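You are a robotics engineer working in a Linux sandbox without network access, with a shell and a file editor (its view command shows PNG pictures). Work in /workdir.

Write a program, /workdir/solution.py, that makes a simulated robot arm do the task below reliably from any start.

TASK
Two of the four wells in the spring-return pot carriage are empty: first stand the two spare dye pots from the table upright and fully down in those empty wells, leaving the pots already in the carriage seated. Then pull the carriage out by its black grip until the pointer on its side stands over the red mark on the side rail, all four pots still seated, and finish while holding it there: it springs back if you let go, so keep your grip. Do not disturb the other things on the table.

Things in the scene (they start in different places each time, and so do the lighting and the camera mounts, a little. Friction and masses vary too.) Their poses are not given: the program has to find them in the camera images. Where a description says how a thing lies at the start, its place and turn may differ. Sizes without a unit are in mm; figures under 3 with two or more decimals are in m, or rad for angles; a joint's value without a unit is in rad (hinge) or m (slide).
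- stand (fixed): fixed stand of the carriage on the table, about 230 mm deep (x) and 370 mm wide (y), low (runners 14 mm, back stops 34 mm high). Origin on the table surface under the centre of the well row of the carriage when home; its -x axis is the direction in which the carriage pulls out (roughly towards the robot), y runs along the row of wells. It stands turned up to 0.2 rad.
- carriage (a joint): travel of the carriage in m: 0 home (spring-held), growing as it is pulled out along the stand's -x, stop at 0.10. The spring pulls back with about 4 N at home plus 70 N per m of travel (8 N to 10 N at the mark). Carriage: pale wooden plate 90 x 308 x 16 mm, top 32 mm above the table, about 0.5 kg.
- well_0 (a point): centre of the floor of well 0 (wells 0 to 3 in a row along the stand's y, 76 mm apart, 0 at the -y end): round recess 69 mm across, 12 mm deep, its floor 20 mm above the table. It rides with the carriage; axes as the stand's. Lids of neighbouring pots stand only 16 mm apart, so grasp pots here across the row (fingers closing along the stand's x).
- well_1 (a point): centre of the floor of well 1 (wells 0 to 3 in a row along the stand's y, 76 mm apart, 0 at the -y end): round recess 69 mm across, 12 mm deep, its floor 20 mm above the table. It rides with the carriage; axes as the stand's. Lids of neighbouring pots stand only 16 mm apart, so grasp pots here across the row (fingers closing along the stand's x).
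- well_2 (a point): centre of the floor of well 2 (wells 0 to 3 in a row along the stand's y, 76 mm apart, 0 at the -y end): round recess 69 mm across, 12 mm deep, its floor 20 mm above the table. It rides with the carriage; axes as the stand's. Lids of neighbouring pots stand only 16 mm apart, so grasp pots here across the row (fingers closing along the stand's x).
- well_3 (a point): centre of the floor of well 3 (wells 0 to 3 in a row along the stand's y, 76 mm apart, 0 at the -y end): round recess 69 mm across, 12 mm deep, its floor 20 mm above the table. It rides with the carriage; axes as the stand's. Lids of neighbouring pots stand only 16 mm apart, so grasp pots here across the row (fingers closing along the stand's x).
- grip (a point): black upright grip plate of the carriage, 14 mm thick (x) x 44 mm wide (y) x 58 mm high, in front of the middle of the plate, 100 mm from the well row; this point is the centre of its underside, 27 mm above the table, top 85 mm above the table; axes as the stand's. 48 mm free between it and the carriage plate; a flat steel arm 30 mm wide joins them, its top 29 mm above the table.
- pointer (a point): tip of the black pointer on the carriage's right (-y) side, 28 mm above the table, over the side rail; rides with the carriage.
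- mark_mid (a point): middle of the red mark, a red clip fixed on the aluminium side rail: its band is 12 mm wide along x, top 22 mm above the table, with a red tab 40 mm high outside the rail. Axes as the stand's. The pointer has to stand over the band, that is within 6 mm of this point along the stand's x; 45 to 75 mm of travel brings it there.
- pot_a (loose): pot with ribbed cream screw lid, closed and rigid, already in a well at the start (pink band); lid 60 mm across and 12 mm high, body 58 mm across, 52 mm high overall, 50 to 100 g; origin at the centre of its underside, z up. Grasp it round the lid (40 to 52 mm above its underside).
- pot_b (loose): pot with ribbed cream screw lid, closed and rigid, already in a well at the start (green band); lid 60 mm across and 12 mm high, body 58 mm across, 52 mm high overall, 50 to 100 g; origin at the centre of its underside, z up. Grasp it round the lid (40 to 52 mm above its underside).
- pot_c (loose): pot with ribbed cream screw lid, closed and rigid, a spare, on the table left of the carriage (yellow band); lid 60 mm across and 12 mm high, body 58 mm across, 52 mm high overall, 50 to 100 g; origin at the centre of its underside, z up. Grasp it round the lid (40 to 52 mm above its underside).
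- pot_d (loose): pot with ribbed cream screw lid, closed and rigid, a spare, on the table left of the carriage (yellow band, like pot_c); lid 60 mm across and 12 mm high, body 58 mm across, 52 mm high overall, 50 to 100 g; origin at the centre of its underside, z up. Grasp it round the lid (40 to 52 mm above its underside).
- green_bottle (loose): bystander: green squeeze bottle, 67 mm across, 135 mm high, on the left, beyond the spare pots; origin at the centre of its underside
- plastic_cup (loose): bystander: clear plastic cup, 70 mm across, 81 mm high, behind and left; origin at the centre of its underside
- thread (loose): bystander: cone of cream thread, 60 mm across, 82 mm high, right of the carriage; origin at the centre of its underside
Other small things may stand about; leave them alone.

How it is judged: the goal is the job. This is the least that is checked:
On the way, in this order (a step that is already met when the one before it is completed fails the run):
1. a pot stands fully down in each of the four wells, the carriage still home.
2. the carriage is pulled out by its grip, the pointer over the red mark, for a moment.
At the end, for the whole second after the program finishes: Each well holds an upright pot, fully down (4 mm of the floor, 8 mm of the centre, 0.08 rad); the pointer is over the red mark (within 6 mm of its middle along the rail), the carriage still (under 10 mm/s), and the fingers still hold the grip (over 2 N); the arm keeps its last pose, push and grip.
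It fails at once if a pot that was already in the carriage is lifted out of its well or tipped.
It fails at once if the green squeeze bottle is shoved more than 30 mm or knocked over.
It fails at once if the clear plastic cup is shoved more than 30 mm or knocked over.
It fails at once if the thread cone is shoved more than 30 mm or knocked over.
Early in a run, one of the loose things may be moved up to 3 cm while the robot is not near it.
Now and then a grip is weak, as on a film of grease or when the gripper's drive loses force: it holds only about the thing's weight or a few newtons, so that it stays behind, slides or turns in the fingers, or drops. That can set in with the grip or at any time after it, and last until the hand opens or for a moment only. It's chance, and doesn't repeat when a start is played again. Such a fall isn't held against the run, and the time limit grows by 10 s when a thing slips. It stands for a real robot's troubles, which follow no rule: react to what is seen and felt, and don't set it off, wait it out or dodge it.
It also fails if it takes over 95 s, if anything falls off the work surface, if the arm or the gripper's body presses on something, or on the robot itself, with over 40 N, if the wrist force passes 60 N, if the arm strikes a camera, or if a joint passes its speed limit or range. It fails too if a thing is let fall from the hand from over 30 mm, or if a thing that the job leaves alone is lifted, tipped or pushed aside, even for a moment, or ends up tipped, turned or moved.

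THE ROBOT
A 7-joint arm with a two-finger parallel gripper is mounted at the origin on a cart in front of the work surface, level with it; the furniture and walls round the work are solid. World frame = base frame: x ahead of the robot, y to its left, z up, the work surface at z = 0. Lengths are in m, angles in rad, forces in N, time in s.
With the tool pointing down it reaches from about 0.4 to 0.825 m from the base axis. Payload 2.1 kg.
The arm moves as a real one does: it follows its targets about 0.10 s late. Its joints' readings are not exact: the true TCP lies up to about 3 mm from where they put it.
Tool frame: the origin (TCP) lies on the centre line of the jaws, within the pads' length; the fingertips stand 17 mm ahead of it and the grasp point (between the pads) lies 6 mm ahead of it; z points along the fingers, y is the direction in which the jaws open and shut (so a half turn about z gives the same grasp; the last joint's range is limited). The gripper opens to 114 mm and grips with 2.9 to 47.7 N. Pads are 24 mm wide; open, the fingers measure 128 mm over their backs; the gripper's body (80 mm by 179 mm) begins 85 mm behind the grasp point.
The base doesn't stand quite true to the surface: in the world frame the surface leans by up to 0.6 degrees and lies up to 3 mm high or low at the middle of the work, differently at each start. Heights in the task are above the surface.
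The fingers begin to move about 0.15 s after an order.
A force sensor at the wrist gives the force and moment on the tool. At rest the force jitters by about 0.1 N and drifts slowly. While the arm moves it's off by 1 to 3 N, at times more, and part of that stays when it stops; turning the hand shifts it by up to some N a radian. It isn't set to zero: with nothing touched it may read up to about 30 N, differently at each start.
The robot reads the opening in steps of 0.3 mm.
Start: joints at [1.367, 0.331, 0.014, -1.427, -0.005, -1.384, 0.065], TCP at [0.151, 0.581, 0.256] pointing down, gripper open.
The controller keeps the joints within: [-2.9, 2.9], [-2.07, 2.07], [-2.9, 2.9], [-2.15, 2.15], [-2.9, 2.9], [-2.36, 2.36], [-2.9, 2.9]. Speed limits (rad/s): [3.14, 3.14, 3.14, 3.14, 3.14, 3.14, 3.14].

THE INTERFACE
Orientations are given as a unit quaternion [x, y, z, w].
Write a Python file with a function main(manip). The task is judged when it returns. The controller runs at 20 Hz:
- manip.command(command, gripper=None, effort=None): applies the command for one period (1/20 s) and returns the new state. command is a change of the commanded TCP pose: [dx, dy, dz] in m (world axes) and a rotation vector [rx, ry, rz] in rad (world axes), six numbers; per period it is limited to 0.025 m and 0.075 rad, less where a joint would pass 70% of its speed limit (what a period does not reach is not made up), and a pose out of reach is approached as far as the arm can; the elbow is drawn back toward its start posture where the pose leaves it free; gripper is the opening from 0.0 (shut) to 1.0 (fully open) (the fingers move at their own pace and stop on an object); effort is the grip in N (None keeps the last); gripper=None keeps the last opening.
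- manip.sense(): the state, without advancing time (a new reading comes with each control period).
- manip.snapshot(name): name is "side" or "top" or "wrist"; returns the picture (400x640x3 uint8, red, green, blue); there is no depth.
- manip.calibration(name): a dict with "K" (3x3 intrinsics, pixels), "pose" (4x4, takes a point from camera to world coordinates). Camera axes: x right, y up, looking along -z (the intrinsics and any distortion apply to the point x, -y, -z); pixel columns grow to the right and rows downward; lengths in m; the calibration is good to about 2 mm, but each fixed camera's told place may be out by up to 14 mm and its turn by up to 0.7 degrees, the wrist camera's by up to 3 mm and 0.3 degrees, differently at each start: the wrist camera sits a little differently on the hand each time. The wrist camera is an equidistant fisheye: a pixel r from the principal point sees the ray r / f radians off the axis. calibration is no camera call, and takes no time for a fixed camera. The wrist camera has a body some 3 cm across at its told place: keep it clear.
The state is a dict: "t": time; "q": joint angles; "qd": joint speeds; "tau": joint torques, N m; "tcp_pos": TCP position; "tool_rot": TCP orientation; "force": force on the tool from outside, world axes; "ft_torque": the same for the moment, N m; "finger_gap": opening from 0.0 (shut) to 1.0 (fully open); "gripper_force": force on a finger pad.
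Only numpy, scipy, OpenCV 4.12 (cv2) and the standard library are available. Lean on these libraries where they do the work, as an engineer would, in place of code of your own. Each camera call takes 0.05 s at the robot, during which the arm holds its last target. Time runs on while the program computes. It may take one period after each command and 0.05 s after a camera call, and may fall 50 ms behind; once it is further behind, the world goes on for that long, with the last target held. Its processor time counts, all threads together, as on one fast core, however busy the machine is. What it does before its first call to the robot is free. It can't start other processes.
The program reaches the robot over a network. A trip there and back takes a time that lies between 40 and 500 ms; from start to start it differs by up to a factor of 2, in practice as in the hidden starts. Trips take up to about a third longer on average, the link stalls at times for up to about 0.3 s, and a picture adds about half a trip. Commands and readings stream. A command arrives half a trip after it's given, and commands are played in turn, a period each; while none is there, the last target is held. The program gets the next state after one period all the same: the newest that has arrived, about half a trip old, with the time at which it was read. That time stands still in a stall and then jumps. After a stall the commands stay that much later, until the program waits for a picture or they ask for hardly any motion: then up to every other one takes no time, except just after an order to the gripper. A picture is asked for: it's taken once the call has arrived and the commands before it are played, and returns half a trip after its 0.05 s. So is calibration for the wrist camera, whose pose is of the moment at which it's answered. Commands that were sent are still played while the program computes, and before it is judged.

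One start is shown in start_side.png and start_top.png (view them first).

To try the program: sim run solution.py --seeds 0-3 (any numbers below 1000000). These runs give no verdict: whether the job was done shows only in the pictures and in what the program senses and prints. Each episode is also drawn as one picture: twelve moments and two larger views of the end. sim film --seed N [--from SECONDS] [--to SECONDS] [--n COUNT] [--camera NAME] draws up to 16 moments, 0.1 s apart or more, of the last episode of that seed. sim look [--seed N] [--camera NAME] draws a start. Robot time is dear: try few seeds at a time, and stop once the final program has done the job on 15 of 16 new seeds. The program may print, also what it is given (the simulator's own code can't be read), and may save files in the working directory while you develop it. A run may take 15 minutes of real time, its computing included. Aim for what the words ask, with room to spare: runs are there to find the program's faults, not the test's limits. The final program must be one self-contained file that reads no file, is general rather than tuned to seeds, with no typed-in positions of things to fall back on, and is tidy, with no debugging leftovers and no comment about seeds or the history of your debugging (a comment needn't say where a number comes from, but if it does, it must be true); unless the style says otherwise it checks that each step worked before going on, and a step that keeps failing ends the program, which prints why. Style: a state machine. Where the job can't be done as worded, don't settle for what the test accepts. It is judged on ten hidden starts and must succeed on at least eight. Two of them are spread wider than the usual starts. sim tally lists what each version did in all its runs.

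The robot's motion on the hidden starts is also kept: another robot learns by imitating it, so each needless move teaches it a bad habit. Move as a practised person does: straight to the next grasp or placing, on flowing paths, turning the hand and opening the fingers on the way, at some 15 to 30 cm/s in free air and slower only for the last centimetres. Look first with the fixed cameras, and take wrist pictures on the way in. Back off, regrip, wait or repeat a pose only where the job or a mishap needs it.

View /workdir/start_side.png

View /workdir/start_top.png

```bash
cd /workdir; ls -la; sim --help; sim run --help; sim look --help; sim film --help; nproc; python3 -V
```

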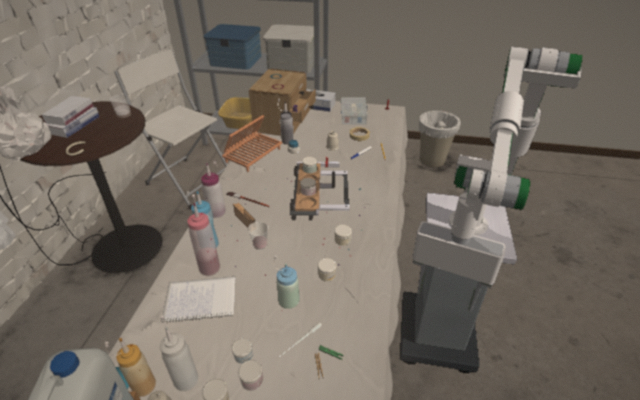

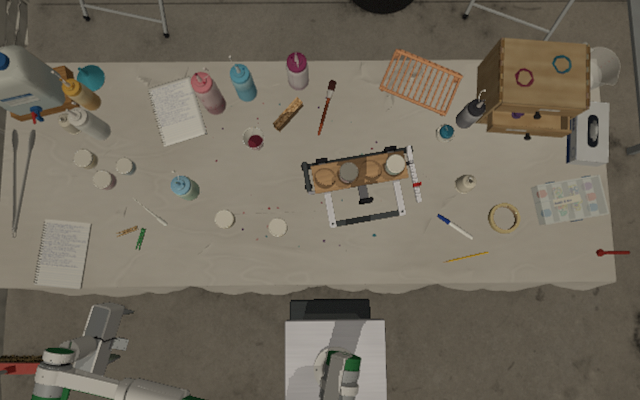

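```text
total 664
drwxr-xr-x  3 agent agent   4096 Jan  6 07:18 .
drwxr-xr-x 23 root  root    4096 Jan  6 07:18 ..
drwxr-xr-x  2 agent agent   4096 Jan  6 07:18 pics
-rw-r--r--  1 agent agent 353072 Jan  1  1970 start_side.png
-rw-r--r--  1 agent agent 309366 Jan  1  1970 start_top.png
usage: sim [-h] {run,look,film,tally} ...

positional arguments:
  {run,look,film,tally}

options:
  -h, --help            show this help message and exit
usage: sim run [-h] [--seeds SEEDS] [--film] program

positional arguments:
  program

options:
  -h, --help     show this help message and exit
  --seeds SEEDS
  --film
usage: sim look [-h] [--seed SEED] [--camera CAMERA]

options:
  -h, --help       show this help message and exit
  --seed SEED
  --camera CAMERA
usage: sim film [-h] [--seed SEED] [--from START] [--to STOP] [--n N]
                [--camera CAMERA]

options:
  -h, --help       show this help message and exit
  --seed SEED
  --from START
  --to STOP
  --n N
  --camera CAMERA
4
Python 3.13.15
```

View /workdir/pics/look_1.png

```bash
cd /workdir; ls pics; python3 -c "
import pickle,cv2,glob,numpy as np
d=pickle.load(open(glob.glob('data/*.pkl')[0],'rb'))
t=d['top'][0][100:280,160:480]; s=d['side'][0][120:320,200:420]
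cv2.imwrite('pics/a.png',cv2.resize(t,None,fx=4,fy=4,interpolation=cv2.INTER_CUBIC)[...,::-1])
cv2.imwrite('pics/b.png',cv2.resize(s,None,fx=4,fy=4,interpolation=cv2.INTER_CUBIC)[...,::-1])
cv2.imwrite('pics/c.png',d['wrist'][0][...,::-1])
"
```

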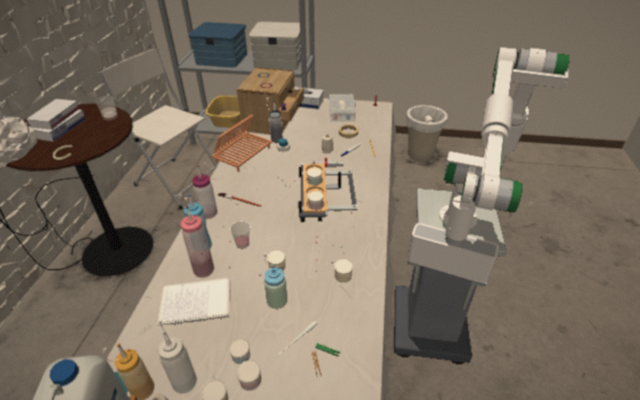

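```text
look_1.png
```

View /workdir/pics/a.png

View /workdir/pics/b.png

View /workdir/pics/c.png

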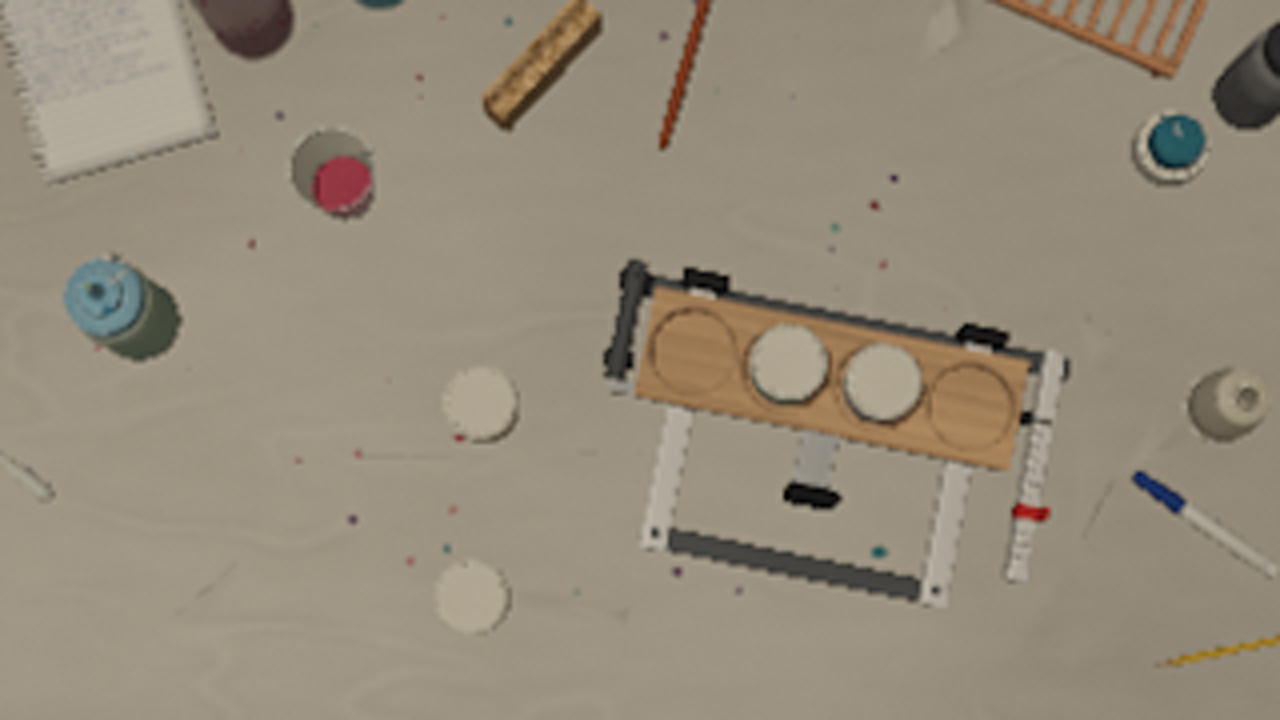

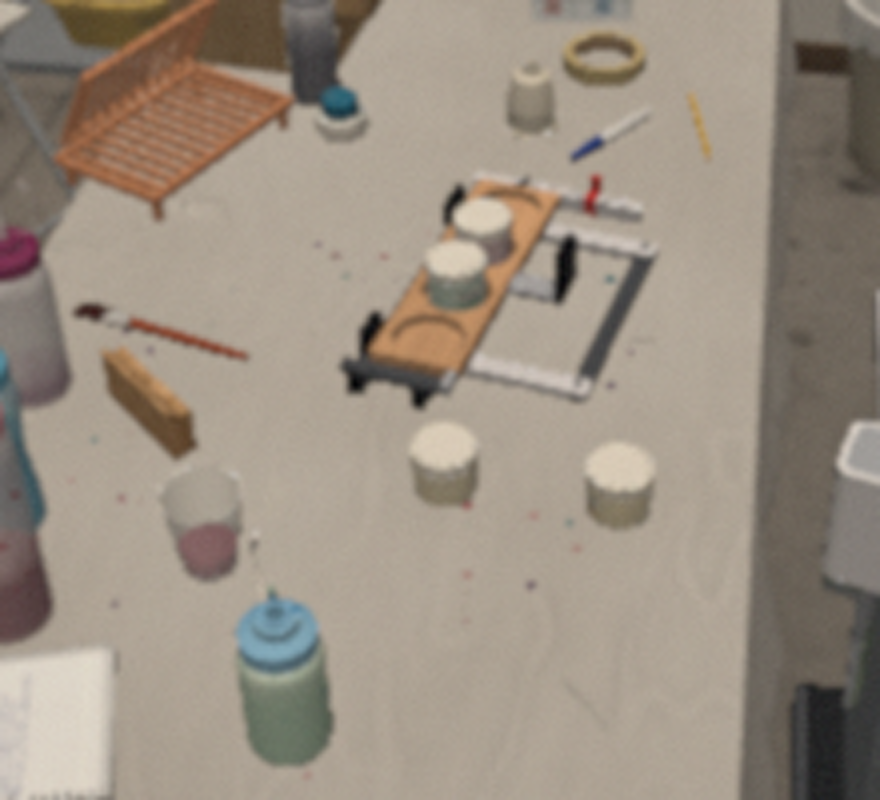

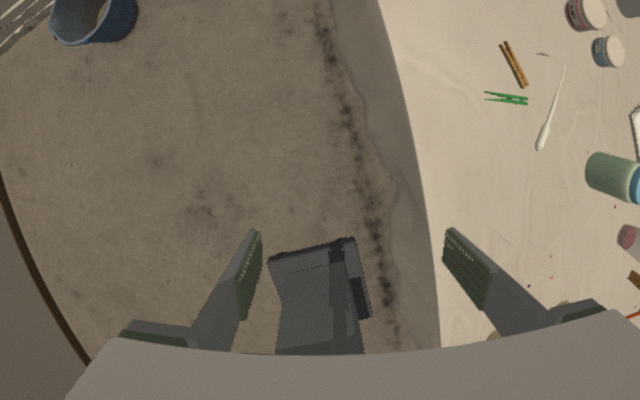

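```bash
cd /workdir; mkdir -p looks; for s in $(seq 1 24); do sim look --seed $s --camera top >/dev/null; cp pics/look_$s*.png looks/top_$s.png 2>/dev/null || ls pics; done; ls pics | head -40; python3 -c "
import cv2,numpy as np
ims=[cv2.imread(f'looks/top_{s}.png') for s in range(1,25)]
print(ims[0].shape)
for k in range(2):
  c=[cv2.resize(i[90:290,130:490],None,fx=1.5,fy=1.5,interpolation=cv2.INTER_CUBIC) for i in ims[12*k:12*k+12]]
  cv2.imwrite(f'pics/m{k}.png',np.vstack([np.hstack(c[3*r:3*r+3]) for r in range(4)]))
"
```

```text
a.png
b.png
c.png
look_1.png
look_10.png
look_11.png
look_12.png
look_13.png
look_14.png
look_15.png
look_16.png
look_17.png
look_18.png
look_19.png
look_2.png
look_20.png
look_21.png
look_22.png
look_23.png
look_24.png
look_25.png
look_3.png
look_4.png
look_5.png
look_6.png
look_7.png
look_8.png
look_9.png
(400, 640, 3)
```

View /workdir/pics/m0.png

View /workdir/pics/m1.png

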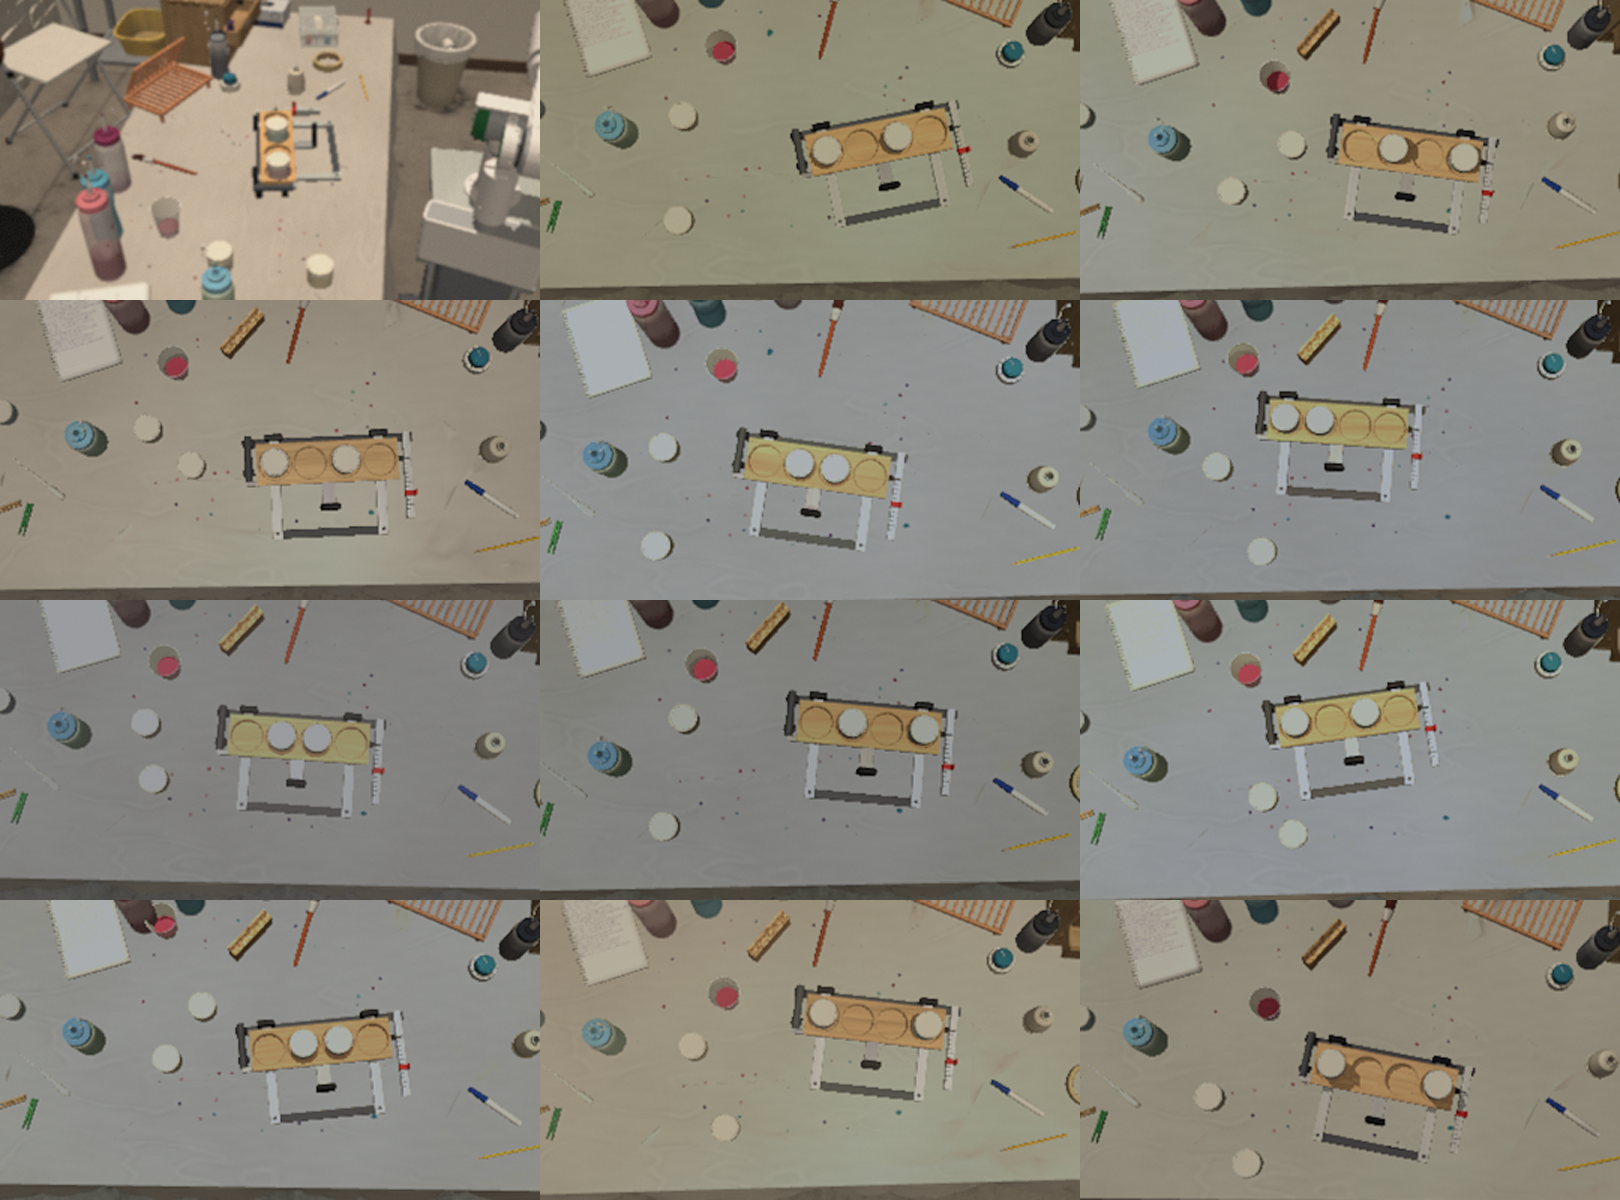

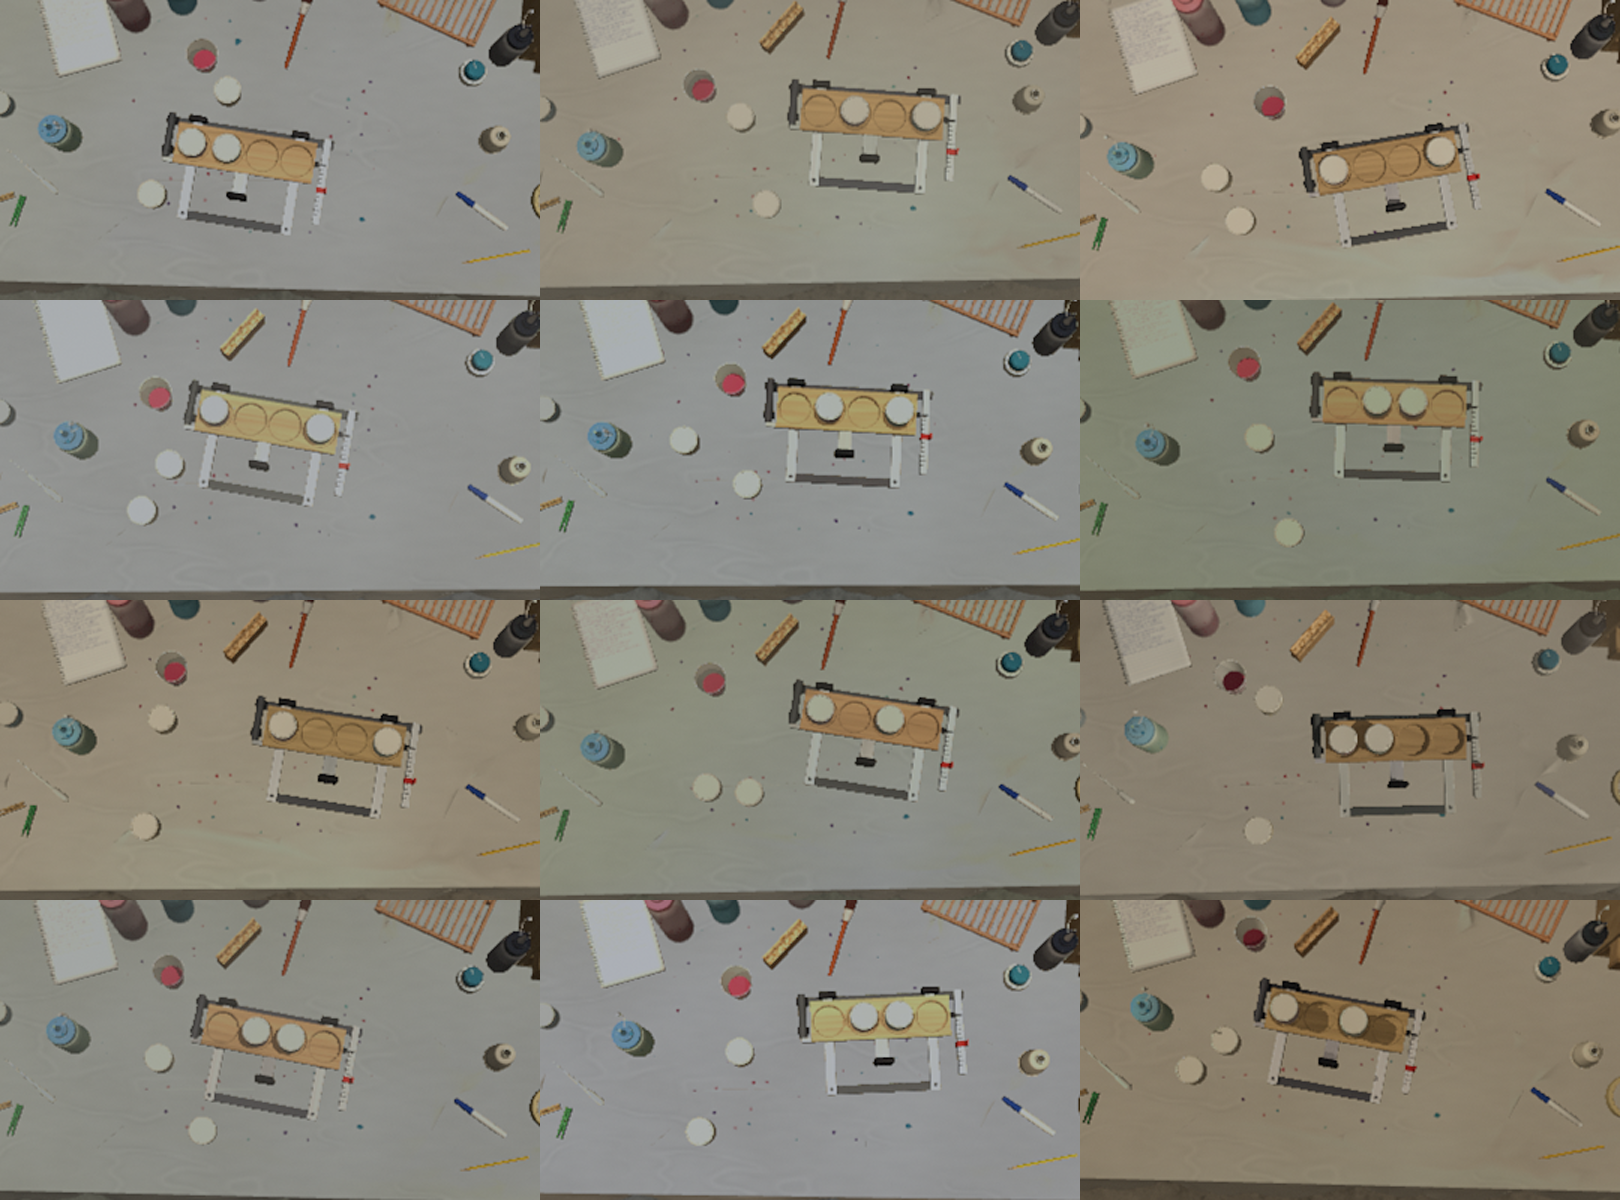

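```bash
cd /workdir; rm looks/*; for i in $(seq 2 25); do mv pics/look_$i.png looks/top_$((i-1)).png; done; time (for s in $(seq 25 90); do f=$(sim look --seed $s --camera top | sed 's/picture: //'); mv $f looks/top_$s.png; done); f=$(sim look --seed 0 --camera top | sed 's/picture: //'); mv $f looks/top_0.png; ls looks | wc -l; sim tally; python3 -c "
import pickle,cv2,glob,numpy as np
d=pickle.load(open(glob.glob('data/*.pkl')[0],'rb'))
a=cv2.imread('looks/top_0.png')[...,::-1].astype(float); b=d['top'][0].astype(float)
print(np.abs(a-b).mean(), a.mean((0,1)), b.mean((0,1)), a[220:240,400:420].std((0,1)), b[220:240,400:420].std((0,1)))
"
```

```text
91
version 1, probe.py: 1 runs, on seeds 0; peak wrist force 0 N, highest fall 0 mm, largest shift of a thing to be left alone 0 mm
The program as it stands hasn't run.
0.6594140625 [121.17807031 112.37866406  97.29767578] [121.17612891 112.37733984  97.29654297] [11.03564226 26.42140125 24.49514442] [11.08320097 26.39546256 24.42233596]

real	2m14.684s
user	0m1.773s
sys	0m0.520s
```

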